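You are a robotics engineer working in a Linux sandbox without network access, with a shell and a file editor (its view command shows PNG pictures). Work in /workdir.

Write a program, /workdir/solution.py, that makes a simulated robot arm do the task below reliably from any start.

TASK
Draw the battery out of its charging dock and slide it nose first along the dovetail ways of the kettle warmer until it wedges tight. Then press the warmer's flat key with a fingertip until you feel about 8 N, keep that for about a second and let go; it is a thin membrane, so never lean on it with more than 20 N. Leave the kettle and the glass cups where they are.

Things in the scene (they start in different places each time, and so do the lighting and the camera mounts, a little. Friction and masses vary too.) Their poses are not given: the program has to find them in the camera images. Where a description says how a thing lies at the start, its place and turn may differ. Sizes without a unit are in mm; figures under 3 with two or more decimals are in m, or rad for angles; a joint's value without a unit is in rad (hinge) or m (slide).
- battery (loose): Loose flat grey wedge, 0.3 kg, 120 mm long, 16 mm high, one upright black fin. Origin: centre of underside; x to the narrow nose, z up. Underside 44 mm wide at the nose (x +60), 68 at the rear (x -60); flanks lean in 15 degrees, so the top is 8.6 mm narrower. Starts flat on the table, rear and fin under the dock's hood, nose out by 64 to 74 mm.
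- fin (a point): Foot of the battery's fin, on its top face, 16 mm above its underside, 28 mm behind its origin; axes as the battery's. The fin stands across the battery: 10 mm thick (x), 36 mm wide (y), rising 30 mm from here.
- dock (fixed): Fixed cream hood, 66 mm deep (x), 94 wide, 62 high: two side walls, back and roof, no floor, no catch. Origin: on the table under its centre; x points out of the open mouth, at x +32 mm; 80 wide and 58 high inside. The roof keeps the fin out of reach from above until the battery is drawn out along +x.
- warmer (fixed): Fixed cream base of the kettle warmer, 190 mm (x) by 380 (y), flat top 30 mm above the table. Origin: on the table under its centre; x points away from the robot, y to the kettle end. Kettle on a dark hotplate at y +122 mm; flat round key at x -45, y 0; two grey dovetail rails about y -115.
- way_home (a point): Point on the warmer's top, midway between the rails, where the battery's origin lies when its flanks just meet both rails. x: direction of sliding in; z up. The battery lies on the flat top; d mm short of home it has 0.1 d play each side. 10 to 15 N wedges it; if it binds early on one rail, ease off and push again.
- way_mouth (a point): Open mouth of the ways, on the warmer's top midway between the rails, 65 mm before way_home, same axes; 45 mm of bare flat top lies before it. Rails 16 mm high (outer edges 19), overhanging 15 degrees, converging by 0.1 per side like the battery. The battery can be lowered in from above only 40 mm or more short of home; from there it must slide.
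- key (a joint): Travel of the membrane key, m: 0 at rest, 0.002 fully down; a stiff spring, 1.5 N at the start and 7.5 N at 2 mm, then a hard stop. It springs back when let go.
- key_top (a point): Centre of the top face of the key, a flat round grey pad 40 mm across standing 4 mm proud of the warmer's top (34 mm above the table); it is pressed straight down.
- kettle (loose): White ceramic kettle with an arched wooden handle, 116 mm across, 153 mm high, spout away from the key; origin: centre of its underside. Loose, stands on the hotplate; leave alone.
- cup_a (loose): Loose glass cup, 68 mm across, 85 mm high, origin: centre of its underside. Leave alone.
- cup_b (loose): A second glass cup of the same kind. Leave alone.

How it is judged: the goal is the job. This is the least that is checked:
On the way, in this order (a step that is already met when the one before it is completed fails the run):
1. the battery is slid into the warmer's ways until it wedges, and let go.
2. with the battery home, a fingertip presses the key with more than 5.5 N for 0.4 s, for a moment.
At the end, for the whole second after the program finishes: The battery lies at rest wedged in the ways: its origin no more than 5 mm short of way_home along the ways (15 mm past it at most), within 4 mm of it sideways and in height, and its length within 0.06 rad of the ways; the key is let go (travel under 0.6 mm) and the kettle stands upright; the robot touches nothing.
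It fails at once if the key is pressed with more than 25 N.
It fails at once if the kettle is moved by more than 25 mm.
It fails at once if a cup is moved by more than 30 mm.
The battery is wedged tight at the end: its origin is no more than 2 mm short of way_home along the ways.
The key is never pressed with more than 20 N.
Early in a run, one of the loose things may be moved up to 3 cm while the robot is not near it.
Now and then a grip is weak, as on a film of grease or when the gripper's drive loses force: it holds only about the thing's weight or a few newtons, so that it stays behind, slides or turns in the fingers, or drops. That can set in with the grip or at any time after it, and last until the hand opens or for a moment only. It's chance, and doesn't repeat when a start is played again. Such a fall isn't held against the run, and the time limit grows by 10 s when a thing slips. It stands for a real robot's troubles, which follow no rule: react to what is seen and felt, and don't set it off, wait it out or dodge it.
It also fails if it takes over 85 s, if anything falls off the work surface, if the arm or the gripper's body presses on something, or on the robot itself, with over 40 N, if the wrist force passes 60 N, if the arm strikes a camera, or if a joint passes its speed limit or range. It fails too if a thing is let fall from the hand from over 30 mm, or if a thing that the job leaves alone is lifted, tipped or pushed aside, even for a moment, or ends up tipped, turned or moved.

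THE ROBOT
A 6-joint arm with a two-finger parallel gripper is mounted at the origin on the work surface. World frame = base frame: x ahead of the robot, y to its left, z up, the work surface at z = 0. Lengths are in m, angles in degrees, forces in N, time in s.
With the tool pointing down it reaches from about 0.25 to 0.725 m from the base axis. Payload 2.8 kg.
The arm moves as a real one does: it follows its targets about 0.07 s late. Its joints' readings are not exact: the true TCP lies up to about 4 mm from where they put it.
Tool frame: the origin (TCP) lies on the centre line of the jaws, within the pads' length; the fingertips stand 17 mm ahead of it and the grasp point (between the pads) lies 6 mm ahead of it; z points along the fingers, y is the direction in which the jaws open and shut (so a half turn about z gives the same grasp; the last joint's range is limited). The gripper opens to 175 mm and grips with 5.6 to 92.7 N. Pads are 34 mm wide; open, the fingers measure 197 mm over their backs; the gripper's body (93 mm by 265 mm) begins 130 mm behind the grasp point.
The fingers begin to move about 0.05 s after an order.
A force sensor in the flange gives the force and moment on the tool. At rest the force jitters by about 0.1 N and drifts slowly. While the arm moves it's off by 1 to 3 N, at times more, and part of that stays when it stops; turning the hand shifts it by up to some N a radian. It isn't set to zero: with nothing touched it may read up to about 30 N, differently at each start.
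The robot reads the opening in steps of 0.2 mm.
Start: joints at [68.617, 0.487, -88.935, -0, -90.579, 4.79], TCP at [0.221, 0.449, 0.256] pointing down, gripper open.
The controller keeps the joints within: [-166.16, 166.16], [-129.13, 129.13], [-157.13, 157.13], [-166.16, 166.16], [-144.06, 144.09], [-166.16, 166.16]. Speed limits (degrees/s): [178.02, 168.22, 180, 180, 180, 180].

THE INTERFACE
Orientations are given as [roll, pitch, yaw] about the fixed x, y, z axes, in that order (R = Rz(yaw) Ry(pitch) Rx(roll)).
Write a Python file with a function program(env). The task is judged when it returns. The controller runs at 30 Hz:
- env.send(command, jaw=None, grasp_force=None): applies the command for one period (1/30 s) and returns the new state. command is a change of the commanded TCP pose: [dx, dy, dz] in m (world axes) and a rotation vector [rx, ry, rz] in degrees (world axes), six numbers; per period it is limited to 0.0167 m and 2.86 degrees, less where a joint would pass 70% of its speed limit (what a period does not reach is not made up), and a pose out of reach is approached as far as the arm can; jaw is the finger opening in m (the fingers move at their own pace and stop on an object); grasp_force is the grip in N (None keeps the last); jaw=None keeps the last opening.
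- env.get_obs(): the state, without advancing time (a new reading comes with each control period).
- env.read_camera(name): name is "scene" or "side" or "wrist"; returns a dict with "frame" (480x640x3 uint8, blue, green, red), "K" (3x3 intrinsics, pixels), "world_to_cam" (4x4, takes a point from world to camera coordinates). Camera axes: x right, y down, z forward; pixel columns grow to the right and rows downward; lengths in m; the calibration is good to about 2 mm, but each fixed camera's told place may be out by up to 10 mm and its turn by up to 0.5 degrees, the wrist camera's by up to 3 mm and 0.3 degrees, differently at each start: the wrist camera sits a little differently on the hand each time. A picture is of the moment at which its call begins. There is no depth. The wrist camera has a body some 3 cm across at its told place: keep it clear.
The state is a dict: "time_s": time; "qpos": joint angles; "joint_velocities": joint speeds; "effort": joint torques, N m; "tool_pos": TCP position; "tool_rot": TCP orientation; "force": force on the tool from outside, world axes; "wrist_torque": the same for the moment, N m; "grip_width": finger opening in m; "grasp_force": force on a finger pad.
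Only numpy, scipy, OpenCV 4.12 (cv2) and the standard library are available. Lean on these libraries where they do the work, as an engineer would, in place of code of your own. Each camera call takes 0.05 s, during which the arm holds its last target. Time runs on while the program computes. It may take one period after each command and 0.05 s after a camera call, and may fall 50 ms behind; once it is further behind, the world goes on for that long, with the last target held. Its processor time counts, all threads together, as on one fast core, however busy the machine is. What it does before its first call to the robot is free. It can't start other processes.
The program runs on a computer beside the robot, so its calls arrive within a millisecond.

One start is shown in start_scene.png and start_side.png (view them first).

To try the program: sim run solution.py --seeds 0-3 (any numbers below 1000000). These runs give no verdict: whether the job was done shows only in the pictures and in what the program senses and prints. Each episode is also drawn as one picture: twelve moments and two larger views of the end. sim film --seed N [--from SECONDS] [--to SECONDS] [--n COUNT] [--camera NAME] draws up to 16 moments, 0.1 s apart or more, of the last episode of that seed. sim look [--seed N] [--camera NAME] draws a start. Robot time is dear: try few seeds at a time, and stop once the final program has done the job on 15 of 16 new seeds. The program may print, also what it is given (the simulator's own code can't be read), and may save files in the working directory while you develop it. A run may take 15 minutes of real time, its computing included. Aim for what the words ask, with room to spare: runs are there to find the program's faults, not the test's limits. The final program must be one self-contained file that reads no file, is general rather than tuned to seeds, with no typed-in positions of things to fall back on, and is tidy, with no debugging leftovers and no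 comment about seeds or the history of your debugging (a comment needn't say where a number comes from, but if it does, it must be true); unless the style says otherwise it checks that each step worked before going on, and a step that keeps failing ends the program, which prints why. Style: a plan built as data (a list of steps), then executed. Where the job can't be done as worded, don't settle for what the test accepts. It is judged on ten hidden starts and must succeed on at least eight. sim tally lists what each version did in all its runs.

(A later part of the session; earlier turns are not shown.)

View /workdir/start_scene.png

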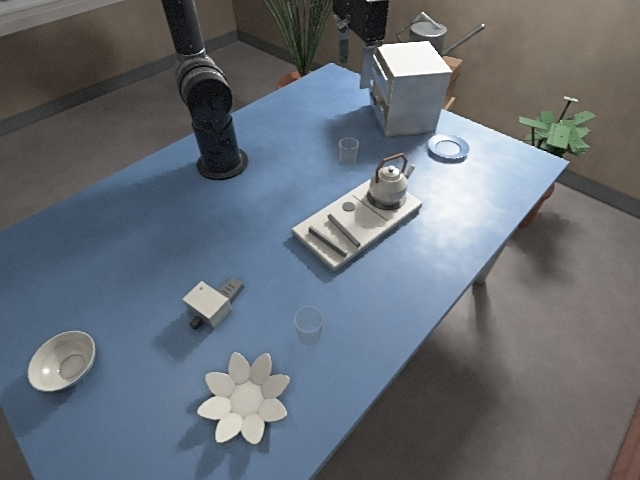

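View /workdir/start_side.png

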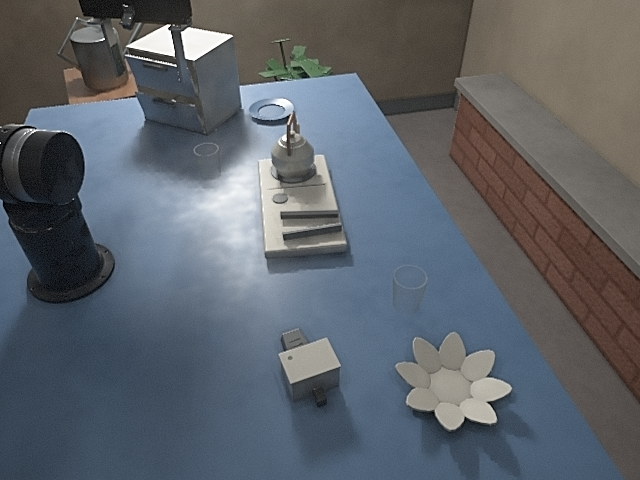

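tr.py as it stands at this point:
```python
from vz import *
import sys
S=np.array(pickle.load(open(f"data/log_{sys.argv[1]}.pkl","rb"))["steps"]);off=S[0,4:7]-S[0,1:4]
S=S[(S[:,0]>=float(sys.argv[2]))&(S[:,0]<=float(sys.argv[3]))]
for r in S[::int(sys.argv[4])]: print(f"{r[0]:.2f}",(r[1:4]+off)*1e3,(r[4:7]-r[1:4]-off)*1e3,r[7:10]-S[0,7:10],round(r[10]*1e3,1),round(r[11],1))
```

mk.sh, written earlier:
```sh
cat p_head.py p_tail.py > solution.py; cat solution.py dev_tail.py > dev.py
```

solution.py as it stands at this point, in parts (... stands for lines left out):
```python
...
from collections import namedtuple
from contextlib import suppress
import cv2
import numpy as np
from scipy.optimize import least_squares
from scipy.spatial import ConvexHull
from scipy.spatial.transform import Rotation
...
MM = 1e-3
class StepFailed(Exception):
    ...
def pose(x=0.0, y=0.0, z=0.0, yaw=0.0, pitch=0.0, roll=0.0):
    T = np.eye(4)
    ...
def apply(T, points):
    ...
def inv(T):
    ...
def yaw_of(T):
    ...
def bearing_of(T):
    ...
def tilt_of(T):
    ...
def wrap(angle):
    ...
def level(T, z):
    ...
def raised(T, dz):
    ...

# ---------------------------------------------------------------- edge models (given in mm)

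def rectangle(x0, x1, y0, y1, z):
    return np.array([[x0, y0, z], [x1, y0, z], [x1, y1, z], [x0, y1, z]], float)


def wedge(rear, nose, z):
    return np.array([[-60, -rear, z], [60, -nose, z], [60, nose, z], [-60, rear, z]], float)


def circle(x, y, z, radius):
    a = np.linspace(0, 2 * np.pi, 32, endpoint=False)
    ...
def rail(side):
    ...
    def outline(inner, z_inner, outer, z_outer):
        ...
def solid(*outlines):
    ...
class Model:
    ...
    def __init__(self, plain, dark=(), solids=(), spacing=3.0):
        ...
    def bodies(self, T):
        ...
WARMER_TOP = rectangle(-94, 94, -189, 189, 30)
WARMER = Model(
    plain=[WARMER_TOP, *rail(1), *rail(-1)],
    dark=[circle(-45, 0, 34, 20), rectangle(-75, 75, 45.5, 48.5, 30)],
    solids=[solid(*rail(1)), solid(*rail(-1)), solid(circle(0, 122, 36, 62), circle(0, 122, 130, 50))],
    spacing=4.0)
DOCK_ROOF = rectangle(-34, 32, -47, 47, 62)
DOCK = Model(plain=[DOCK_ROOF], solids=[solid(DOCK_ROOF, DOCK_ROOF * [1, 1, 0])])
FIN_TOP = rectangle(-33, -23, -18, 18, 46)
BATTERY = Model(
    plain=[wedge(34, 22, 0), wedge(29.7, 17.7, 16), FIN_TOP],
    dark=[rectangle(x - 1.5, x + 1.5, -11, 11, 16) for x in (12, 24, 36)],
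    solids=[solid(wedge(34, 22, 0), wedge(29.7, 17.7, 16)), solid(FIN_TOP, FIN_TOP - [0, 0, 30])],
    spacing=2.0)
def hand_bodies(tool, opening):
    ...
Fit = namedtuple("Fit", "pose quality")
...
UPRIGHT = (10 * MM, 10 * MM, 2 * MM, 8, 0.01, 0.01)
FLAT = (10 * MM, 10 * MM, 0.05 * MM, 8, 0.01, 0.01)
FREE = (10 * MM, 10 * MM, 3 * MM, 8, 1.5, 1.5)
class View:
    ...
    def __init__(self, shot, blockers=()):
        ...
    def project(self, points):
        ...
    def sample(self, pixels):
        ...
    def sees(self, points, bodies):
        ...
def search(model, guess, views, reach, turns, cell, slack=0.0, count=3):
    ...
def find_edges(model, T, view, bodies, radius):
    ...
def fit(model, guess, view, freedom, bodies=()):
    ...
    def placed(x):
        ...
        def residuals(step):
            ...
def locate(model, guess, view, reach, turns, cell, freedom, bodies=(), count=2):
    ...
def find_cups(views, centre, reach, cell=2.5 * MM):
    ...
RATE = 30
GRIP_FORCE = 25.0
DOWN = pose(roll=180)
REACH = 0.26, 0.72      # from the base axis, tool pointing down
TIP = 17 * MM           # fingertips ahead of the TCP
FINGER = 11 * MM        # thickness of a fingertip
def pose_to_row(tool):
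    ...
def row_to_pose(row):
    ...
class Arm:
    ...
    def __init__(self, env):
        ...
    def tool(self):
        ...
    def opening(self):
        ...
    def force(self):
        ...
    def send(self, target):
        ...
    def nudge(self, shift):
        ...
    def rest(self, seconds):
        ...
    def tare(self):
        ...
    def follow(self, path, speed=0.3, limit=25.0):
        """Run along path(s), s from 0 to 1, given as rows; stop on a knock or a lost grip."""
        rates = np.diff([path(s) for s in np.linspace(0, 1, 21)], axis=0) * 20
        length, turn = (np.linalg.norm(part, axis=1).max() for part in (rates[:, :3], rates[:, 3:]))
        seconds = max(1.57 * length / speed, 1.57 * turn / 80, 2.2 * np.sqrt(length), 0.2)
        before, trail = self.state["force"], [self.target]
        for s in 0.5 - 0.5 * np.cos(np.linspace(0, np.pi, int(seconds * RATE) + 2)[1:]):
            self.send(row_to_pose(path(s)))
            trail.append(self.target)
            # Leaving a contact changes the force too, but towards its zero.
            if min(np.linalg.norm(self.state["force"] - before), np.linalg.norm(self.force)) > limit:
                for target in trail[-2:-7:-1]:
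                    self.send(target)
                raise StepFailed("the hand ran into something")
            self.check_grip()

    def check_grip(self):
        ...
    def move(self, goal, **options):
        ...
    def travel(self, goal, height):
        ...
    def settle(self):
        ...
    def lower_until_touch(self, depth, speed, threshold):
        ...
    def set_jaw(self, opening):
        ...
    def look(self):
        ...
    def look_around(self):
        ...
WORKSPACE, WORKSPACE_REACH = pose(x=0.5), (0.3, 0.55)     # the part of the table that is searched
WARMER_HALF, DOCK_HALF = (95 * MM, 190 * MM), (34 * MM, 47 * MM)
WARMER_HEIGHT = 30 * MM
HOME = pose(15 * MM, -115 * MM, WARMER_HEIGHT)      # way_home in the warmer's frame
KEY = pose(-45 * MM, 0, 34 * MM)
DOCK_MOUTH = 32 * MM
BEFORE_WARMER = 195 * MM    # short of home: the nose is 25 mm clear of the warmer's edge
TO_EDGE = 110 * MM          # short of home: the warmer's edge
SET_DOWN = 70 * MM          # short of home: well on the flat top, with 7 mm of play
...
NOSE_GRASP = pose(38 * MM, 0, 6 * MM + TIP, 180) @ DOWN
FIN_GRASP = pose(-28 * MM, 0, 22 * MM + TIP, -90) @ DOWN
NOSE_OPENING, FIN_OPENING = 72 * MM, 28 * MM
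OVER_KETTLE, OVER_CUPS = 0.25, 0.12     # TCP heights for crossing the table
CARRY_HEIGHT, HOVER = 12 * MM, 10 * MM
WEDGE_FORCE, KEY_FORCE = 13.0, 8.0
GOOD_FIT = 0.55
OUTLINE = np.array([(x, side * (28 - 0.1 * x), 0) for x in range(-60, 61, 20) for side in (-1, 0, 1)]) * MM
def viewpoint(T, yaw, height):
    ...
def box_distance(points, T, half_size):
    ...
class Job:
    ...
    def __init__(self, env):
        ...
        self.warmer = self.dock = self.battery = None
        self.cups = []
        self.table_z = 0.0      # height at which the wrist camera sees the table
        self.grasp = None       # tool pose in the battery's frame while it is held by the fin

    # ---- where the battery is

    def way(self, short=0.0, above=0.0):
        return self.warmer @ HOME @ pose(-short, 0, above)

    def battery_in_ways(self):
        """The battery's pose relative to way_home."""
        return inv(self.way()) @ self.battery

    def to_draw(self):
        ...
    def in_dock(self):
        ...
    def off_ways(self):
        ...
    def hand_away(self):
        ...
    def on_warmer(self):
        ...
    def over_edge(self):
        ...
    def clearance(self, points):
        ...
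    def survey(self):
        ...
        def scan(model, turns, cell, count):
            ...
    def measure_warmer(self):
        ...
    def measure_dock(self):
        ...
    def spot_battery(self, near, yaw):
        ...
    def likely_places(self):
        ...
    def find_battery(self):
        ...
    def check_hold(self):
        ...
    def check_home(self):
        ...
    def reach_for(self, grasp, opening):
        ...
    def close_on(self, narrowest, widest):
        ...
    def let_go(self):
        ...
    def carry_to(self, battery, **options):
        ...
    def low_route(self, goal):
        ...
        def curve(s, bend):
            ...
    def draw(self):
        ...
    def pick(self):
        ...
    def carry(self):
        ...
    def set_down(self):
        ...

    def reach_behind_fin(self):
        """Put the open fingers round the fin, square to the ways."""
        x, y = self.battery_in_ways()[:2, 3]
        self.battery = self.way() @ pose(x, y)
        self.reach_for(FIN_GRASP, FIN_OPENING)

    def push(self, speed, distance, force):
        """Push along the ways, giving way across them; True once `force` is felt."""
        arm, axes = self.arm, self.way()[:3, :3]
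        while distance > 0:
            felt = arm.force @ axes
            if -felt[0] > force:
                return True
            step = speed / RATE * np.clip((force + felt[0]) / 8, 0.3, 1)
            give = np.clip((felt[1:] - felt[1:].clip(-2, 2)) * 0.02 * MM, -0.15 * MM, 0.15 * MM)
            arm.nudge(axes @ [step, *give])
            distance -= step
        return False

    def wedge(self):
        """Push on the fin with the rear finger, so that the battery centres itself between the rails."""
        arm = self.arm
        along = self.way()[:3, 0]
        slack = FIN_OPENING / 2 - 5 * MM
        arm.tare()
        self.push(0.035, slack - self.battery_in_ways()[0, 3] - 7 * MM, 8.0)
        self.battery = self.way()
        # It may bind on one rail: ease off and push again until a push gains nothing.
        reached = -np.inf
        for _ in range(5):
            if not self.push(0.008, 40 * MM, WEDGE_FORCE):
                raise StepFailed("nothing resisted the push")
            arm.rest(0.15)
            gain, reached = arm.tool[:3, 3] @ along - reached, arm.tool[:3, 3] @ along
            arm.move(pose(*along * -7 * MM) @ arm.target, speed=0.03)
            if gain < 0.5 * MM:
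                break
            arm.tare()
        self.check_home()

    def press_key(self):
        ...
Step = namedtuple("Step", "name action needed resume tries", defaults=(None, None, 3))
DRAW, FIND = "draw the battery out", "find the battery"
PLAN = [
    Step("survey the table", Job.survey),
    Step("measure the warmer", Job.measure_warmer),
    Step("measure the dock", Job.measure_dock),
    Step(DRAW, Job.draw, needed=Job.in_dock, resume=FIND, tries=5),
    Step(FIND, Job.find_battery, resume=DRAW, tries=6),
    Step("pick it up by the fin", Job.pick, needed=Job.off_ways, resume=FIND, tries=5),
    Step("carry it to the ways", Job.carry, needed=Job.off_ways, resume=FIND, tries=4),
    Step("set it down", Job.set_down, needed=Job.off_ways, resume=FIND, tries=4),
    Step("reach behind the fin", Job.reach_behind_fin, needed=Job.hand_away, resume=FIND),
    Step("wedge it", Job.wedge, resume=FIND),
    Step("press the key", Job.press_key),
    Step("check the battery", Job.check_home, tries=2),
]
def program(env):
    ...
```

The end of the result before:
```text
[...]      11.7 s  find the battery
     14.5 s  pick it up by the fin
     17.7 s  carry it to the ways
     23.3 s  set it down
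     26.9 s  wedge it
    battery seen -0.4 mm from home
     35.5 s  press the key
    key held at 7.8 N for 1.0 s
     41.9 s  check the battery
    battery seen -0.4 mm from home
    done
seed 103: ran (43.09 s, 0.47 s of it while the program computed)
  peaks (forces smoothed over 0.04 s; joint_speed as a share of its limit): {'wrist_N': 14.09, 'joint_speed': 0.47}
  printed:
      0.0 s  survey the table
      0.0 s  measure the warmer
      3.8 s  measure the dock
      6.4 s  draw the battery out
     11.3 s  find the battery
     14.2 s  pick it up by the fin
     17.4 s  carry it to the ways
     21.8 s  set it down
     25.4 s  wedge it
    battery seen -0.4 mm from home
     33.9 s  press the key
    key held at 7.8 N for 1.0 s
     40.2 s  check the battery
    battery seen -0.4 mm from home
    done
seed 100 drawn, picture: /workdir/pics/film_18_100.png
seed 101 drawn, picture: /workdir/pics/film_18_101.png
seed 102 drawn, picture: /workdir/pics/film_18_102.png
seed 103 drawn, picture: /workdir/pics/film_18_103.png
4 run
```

```bash
cd /workdir; sim film --seed 101 --from 24.5 --to 31.5 --n 8 --camera wrist; sim run dev.py --seeds 101 | grep -v "^       ("
```

```text
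picture: /workdir/pics/part_3_101.png
seed 101: ran (52.6 s, 1.23 s of it while the program computed)
  peaks (forces smoothed over 0.04 s; joint_speed as a share of its limit): {'wrist_N': 15.97, 'joint_speed': 0.47}
  printed:
      0.0 s  survey the table
      0.0 s  measure the warmer
      3.6 s  measure the dock
      6.0 s  draw the battery out
     10.9 s  find the battery
     13.8 s  pick it up by the fin
     17.1 s  carry it to the ways
     22.2 s  set it down
     25.7 s  wedge it
    'wedge it' failed: nothing resisted the push
     31.5 s  find the battery
     33.0 s  reach behind the fin
     35.8 s  wedge it
    battery seen -0.4 mm from home
     43.4 s  press the key
    key held at 7.8 N for 1.0 s
     49.6 s  check the battery
    battery seen -0.4 mm from home
    done
    log 58474 W [640.   102.81   0.77   2.88] D [ 621.85 -335.81    1.2   100.85] cups [[748.0, -300.0], [630.0, 262.0], [311.0, 332.0], [748.0, -300.0], [311.0, 332.0]]
seed 101 drawn, picture: /workdir/pics/film_19_101.png
1 run
```

```bash
cd /workdir; python3 tr.py 58474 25.1 27.6 1
```

View /workdir/pics/part_3_101.png

```text
25.11 [564.52 -15.6   70.05] [ 0.18 -0.08  0.93] [0. 0. 0.] 9.9 25.0
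25.14 [564.52 -15.6   69.71] [ 0.17 -0.09  0.92] [-0.63 -0.2  -0.2 ] 9.9 25.0
25.18 [564.52 -15.6   69.38] [ 0.17 -0.08  0.91] [-0.5  -0.72 -0.8 ] 9.9 25.0
25.21 [564.52 -15.6   69.05] [ 0.16 -0.08  0.9 ] [-0.14 -0.46 -0.88] 9.9 25.0
25.24 [564.52 -15.6   68.71] [ 0.16 -0.08  0.9 ] [-0.88 -0.83  0.77] 9.9 25.0
25.27 [564.52 -15.6   68.38] [ 0.06 -0.11  0.99] [-2.55 -1.11  5.19] 9.9 25.0
25.31 [564.52 -15.6   68.38] [ 0.06 -0.12  0.94] [-3.4  -1.42  9.57] 9.9 25.0
25.34 [564.52 -15.6   68.38] [ 0.15 -0.08  0.87] [-0.36 -0.06  2.99] 10.9 0.0
25.38 [564.52 -15.6   68.38] [ 0.58 -0.07  0.81] [ 0.36 -1.32  3.79] 15.3 0.0
25.41 [564.52 -15.6   68.38] [ 0.76 -0.06  0.72] [ 0.04 -0.97  3.  ] 21.4 0.0
25.44 [564.52 -15.6   68.38] [ 0.74 -0.07  0.66] [-0.05 -0.76  3.13] 24.6 0.0
25.48 [564.52 -15.6   68.38] [ 0.69 -0.06  0.6 ] [-0.1  -0.27  3.08] 26.4 0.0
25.51 [564.52 -15.6   68.38] [ 0.65 -0.06  0.54] [-0.1  -0.18  3.22] 27.2 0.0
25.54 [564.52 -15.6   68.38] [ 0.61 -0.07  0.5 ] [ 0.02 -0.36  2.89] 27.5 0.0
25.57 [564.52 -15.6   68.38] [ 0.57 -0.07  0.46] [-0.2  -0.62  3.06] 27.9 0.0
25.61 [564.52 -15.6   68.38] [ 0.53 -0.07  0.42] [ 0.07 -0.5   3.33] 27.9 0.0
25.64 [564.52 -15.6   68.38] [ 0.52 -0.07  0.39] [-0.37 -0.38  3.36] 27.9 0.0
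25.68 [564.52 -15.6   68.38] [ 0.5  -0.07  0.37] [-0.21 -0.17  3.26] 28.0 0.0
25.71 [564.52 -15.6   69.88] [ 0.48 -0.07 -1.15] [ 0.01 -0.5   3.21] 28.0 0.0
25.74 [564.52 -15.6   69.88] [ 0.49 -0.08 -1.14] [-0.03 -0.24  3.13] 28.0 0.0
25.77 [564.52 -15.6   69.88] [ 0.49 -0.07 -1.14] [-0.19 -0.32  3.1 ] 28.0 0.0
25.81 [564.52 -15.6   69.88] [ 0.5  -0.08 -1.14] [-0.05 -0.25  3.2 ] 28.0 0.0
25.84 [564.52 -15.6   69.88] [ 0.5  -0.08 -1.13] [-0.1  -0.28  3.25] 28.0 0.0
25.88 [564.52 -15.6   69.88] [ 0.49 -0.08 -1.14] [-0.21 -0.49  3.33] 28.0 0.0
25.91 [564.52 -15.6   69.88] [ 0.47 -0.08 -1.14] [ 0.07 -0.49  3.06] 28.0 0.0
25.94 [564.52 -15.6   69.88] [ 0.29 -0.08 -1.14] [-0.03 -0.16  3.14] 28.0 0.0
25.98 [564.52 -15.6   69.88] [ 0.1  -0.08 -1.14] [ 0.16 -0.57  3.05] 28.0 0.0
26.01 [564.52 -15.6   69.88] [-0.05 -0.1  -1.14] [ 0.26 -0.52  3.09] 28.0 0.0
26.04 [564.52 -15.6   69.88] [-0.17 -0.1  -1.14] [-0.27 -0.35  3.03] 28.0 0.0
26.07 [565.64 -15.54  69.88] [-1.4  -0.17 -1.14] [-0.19 -0.22  2.9 ] 28.0 0.0
26.11 [566.77 -15.49  69.88] [-2.49 -0.22 -0.94] [-1.16 -0.47  2.16] 28.0 0.0
26.14 [567.76 -15.44  69.88] [-2.83 -0.25 -0.45] [-1.19 -1.15  2.61] 28.0 0.0
26.18 [568.74 -15.39  69.88] [-2.59 -0.23  0.12] [-0.51 -0.74  2.9 ] 28.0 0.0
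26.21 [569.83 -15.33  69.88] [-2.22 -0.23  0.56] [-0.51 -0.52  2.96] 28.0 0.0
26.24 [570.91 -15.28  69.88] [-1.9  -0.22  0.81] [-0.5  -0.89  2.31] 28.0 0.0
26.27 [572.   -15.22  69.88] [-1.71 -0.22  0.87] [-0.4  -0.6   3.08] 28.0 0.0
26.31 [573.1  -15.16  69.88] [-1.66 -0.21  0.8 ] [-0.74 -0.18  2.13] 28.0 0.0
26.34 [574.15 -15.11  69.88] [-1.66 -0.22  0.64] [-0.48 -0.75  2.23] 28.0 0.0
26.38 [575.24 -15.06  69.88] [-1.71 -0.22  0.49] [ 0.05 -0.33  2.63] 28.0 0.4
26.41 [576.4  -15.    69.88] [-2.79 -0.28  0.38] [-5.81 -0.03  9.35] 28.0 2.7
26.44 [576.75 -14.98  69.97] [-3.11 -0.29  0.23] [-9.79  0.26 12.71] 28.0 4.9
26.48 [576.86 -14.97  70.12] [-3.19 -0.3   0.02] [-11.45   0.31  15.67] 28.0 5.9
26.51 [576.94 -14.97  70.27] [-3.27 -0.32 -0.15] [-12.01   0.06  15.33] 28.2 6.2
26.54 [577.02 -14.97  70.42] [-3.12 -0.29 -0.29] [-7.56 -0.16 11.22] 28.2 4.1
26.57 [577.2  -14.96  70.54] [-3.02 -0.29 -0.36] [-3.81 -0.42  4.05] 28.0 1.8
26.61 [577.47 -14.94  70.54] [-3.02 -0.29 -0.31] [-2.45 -0.47  1.34] 28.0 0.8
26.64 [577.73 -14.93  70.54] [-2.84 -0.28 -0.28] [-2.09 -0.18  1.14] 28.0 0.8
26.68 [578.   -14.92  70.54] [-2.57 -0.28 -0.24] [-1.63  0.16  1.01] 28.0 0.7
26.71 [578.27 -14.9   70.54] [-2.27 -0.26 -0.2 ] [-1.79 -0.55  1.27] 28.0 0.7
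26.74 [578.53 -14.89  70.54] [-1.98 -0.24 -0.14] [-1.28 -0.4   1.47] 28.0 0.8
26.77 [578.8  -14.88  70.54] [-1.72 -0.23 -0.08] [-1.18 -0.23  1.92] 28.0 0.8
26.81 [579.06 -14.86  70.54] [-1.51 -0.22 -0.04] [-2.02 -0.81  1.53] 28.0 0.8
26.84 [579.33 -14.85  70.54] [-1.33 -0.22 -0.01] [-2.19 -0.3   1.42] 28.0 0.8
26.88 [579.6  -14.83  70.54] [-1.17 -0.21  0.03] [-1.99 -0.47  1.13] 28.0 0.7
26.91 [579.86 -14.82  70.54] [-1.05 -0.21  0.04] [-2.43 -0.5   1.74] 28.0 0.7
26.94 [580.13 -14.81  70.54] [-0.94 -0.2   0.07] [-2.17 -0.19  2.09] 28.0 0.8
26.98 [580.4  -14.79  70.54] [-0.86 -0.2   0.09] [-1.77 -0.77  2.39] 28.0 0.8
27.01 [580.66 -14.78  70.54] [-0.77 -0.2   0.13] [-1.48 -0.73  1.85] 28.0 0.8
27.04 [580.93 -14.77  70.54] [-0.69 -0.2   0.13] [-1.78 -0.57  0.98] 28.0 0.8
27.07 [581.19 -14.75  70.54] [-0.61 -0.19  0.15] [-1.18 -0.14  1.48] 28.0 0.7
27.11 [581.46 -14.74  70.54] [-0.54 -0.19  0.16] [-1.73  0.49  1.58] 28.0 0.7
27.14 [581.73 -14.73  70.54] [-0.46 -0.18  0.19] [-2.29  0.09  1.11] 28.0 0.7
27.18 [581.99 -14.71  70.54] [-0.39 -0.19  0.19] [-2.   -0.07  1.61] 28.0 0.8
27.21 [582.26 -14.7   70.54] [-0.32 -0.19  0.21] [-1.84 -0.22  1.22] 28.0 0.7
27.24 [582.53 -14.69  70.54] [-0.24 -0.18  0.2 ] [-1.75 -0.27  1.48] 28.0 0.7
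27.27 [582.79 -14.67  70.54] [-0.18 -0.18  0.21] [-1.19  0.1   1.29] 28.0 0.7
27.31 [583.06 -14.66  70.54] [-0.11 -0.18  0.22] [-1.18 -0.59  1.3 ] 28.0 0.7
27.34 [583.33 -14.64  70.54] [-0.04 -0.17  0.21] [-1.56 -0.67  1.43] 28.0 0.7
27.38 [583.59 -14.63  70.54] [ 0.03 -0.17  0.22] [-1.3  -0.4   1.27] 28.0 0.7
27.41 [583.86 -14.62  70.54] [ 0.1  -0.16  0.22] [-1.39 -0.37  1.07] 28.0 0.7
27.44 [584.12 -14.6   70.54] [ 0.16 -0.17  0.21] [-1.33 -0.23  1.02] 28.0 0.7
27.48 [584.39 -14.59  70.53] [ 0.24 -0.17  0.22] [-1.66 -0.02  0.94] 28.0 0.7
27.51 [584.66 -14.58  70.53] [ 0.3  -0.17  0.22] [-1.9  -0.71  0.9 ] 28.0 0.7
27.54 [584.92 -14.56  70.53] [ 0.38 -0.16  0.24] [-1.74 -0.43  1.17] 28.0 0.8
27.57 [585.19 -14.55  70.53] [ 0.45 -0.15  0.24] [-1.85 -0.11  1.43] 28.0 0.8
```

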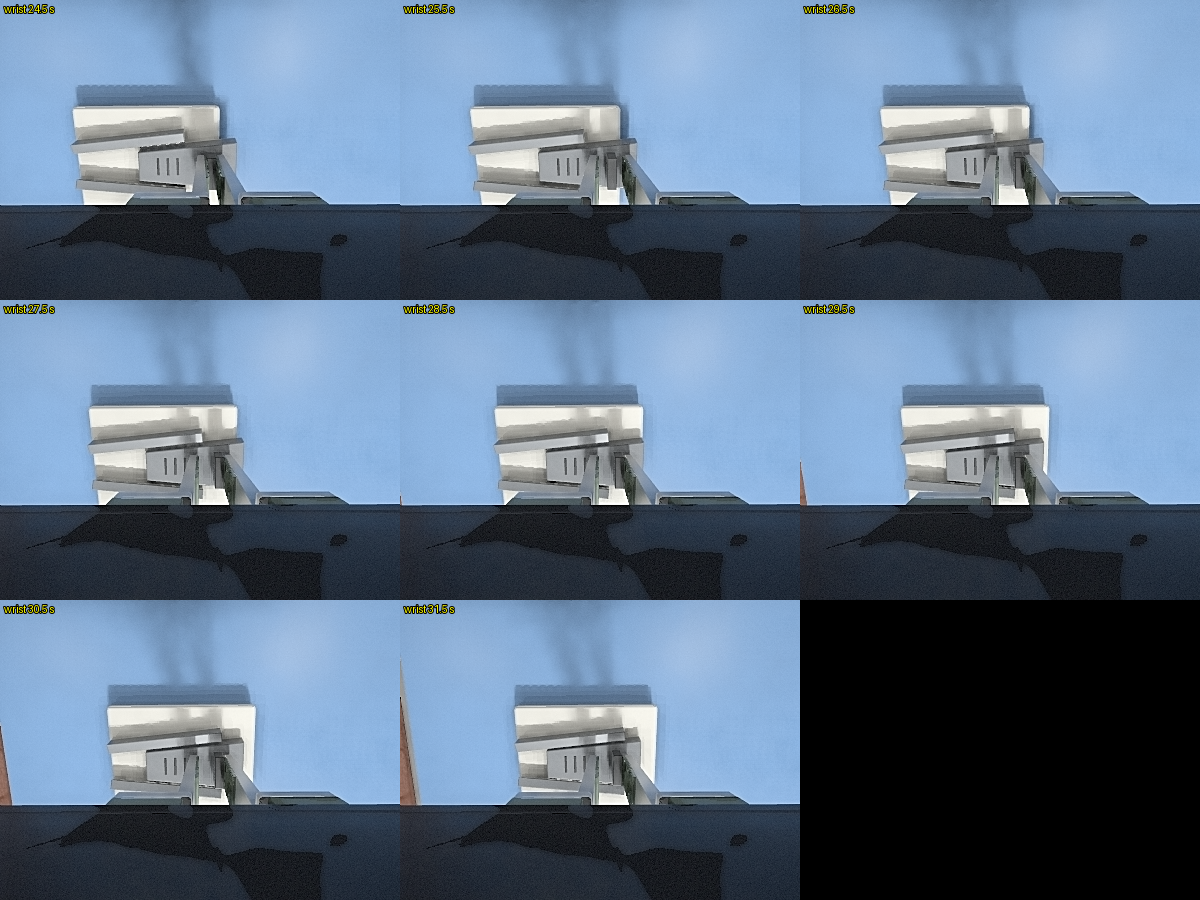

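```bash
cd /workdir; python3 - <<'E'
def rep(a,b):
    global s
    assert s.count(a)==1,a
    s=s.replace(a,b)
s=open('p_tail.py').read()
a=s.index("    def push(");b=s.index("    def wedge(")
s=s[:a]+'''    def push(self, speed, distance, force):
        """Push along the ways with at most `force`, giving way across them; True if it stays stuck."""
        arm, axes, stuck = self.arm, self.way()[:3, :3], 0
        while distance > 0:
            felt = arm.force @ axes
            spare = force + felt[0]
            stuck = stuck + 1 if spare < 1.0 else 0
            if stuck > 0.3 * RATE:
                return True
            step = speed / RATE * np.clip(spare / 8, 0.3, 1) if spare > 0 else 0.0
            give = np.clip((felt[1:] - felt[1:].clip(-2, 2)) * 0.02 * MM, -0.15 * MM, 0.15 * MM)
            arm.nudge(axes @ [step, *give])
            distance -= step
        return False

'''+s[b:]
rep('''            arm.rest(0.15)
            gain''','''            gain''')
rep("self.push(0.008, 40 * MM","self.push(0.008, 80 * MM")
rep('''    def way(self, short=0.0, above=0.0):
        return self.warmer @ HOME @ pose(-short, 0, above)''','''    def way(self, short=0.0):
        """The battery's pose in the ways when it is `short` of home."""
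        return self.warmer @ HOME @ pose(x=-short)''')
rep("        seconds = max(1.57 * length / speed, 1.57 * turn / 80, 2.2 * np.sqrt(length), 0.2)\n",
"        # A half-cosine profile, held to `speed`, 80 degrees/s and 1 m/s^2.\n        seconds = np.pi / 2 * max(length / speed, turn / 80, np.sqrt(2 * length), 0.13)\n")
open('p_tail.py','w').write(s)
E
sh mk.sh; for s in $(seq 20 49); do sim look --seed $s --camera side >/dev/null; done; ls pics | grep look | head -3; python3 -c "
import cv2,numpy as np,glob
fs=[glob.glob(f'pics/look*_{i}*.png')[0] for i in range(20,50)]
im=[cv2.putText(cv2.imread(f)[190:470,180:500].copy(),str(20+i),(5,20),0,.7,(0,255,255),2) for i,f in enumerate(fs)]
cv2.imwrite('m.png',np.vstack([np.hstack(im[i:i+6]) for i in range(0,30,6)]))"
```

View /workdir/m.png

```text
look_1.png
look_10.png
look_11.png
Traceback (most recent call last):
  File "<string>", line 3, in <module>
    fs=[glob.glob(f'pics/look*_{i}*.png')[0] for i in range(20,50)]
        ~~~~~~~~~~~~~~~~~~~~~~~~~~~~~~~~~^^^
IndexError: list index out of range
```

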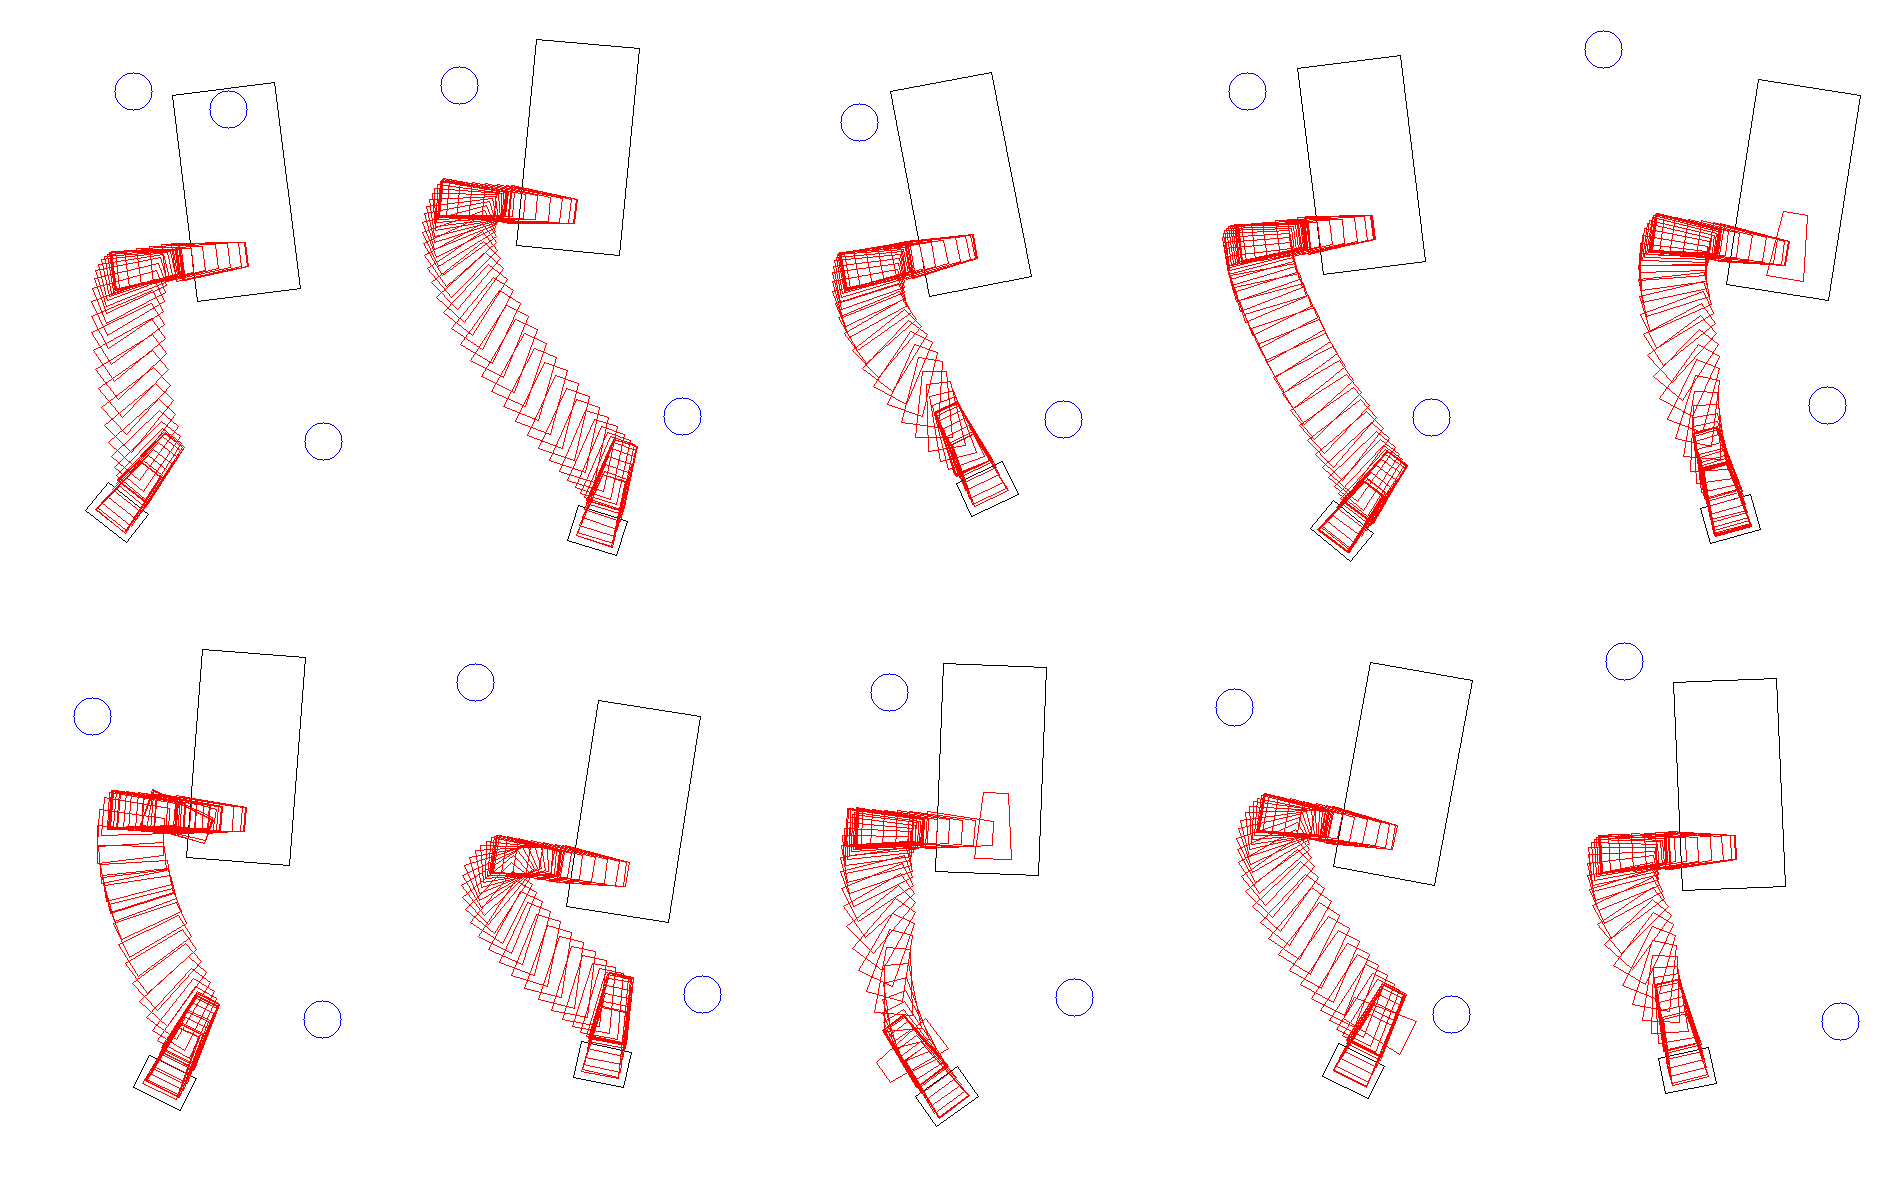

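```bash
cd /workdir; python3 -c "
import cv2,numpy as np,glob
fs=[f'pics/look_{i}.png' for i in range(7,37)]
im=[cv2.putText(cv2.imread(f)[190:470,180:500].copy(),str(20+i),(5,20),0,.7,(0,255,255),2) for i,f in enumerate(fs)]
cv2.imwrite('m.png',np.vstack([np.hstack(im[i:i+6]) for i in range(0,30,6)]))"
```

View /workdir/m.png

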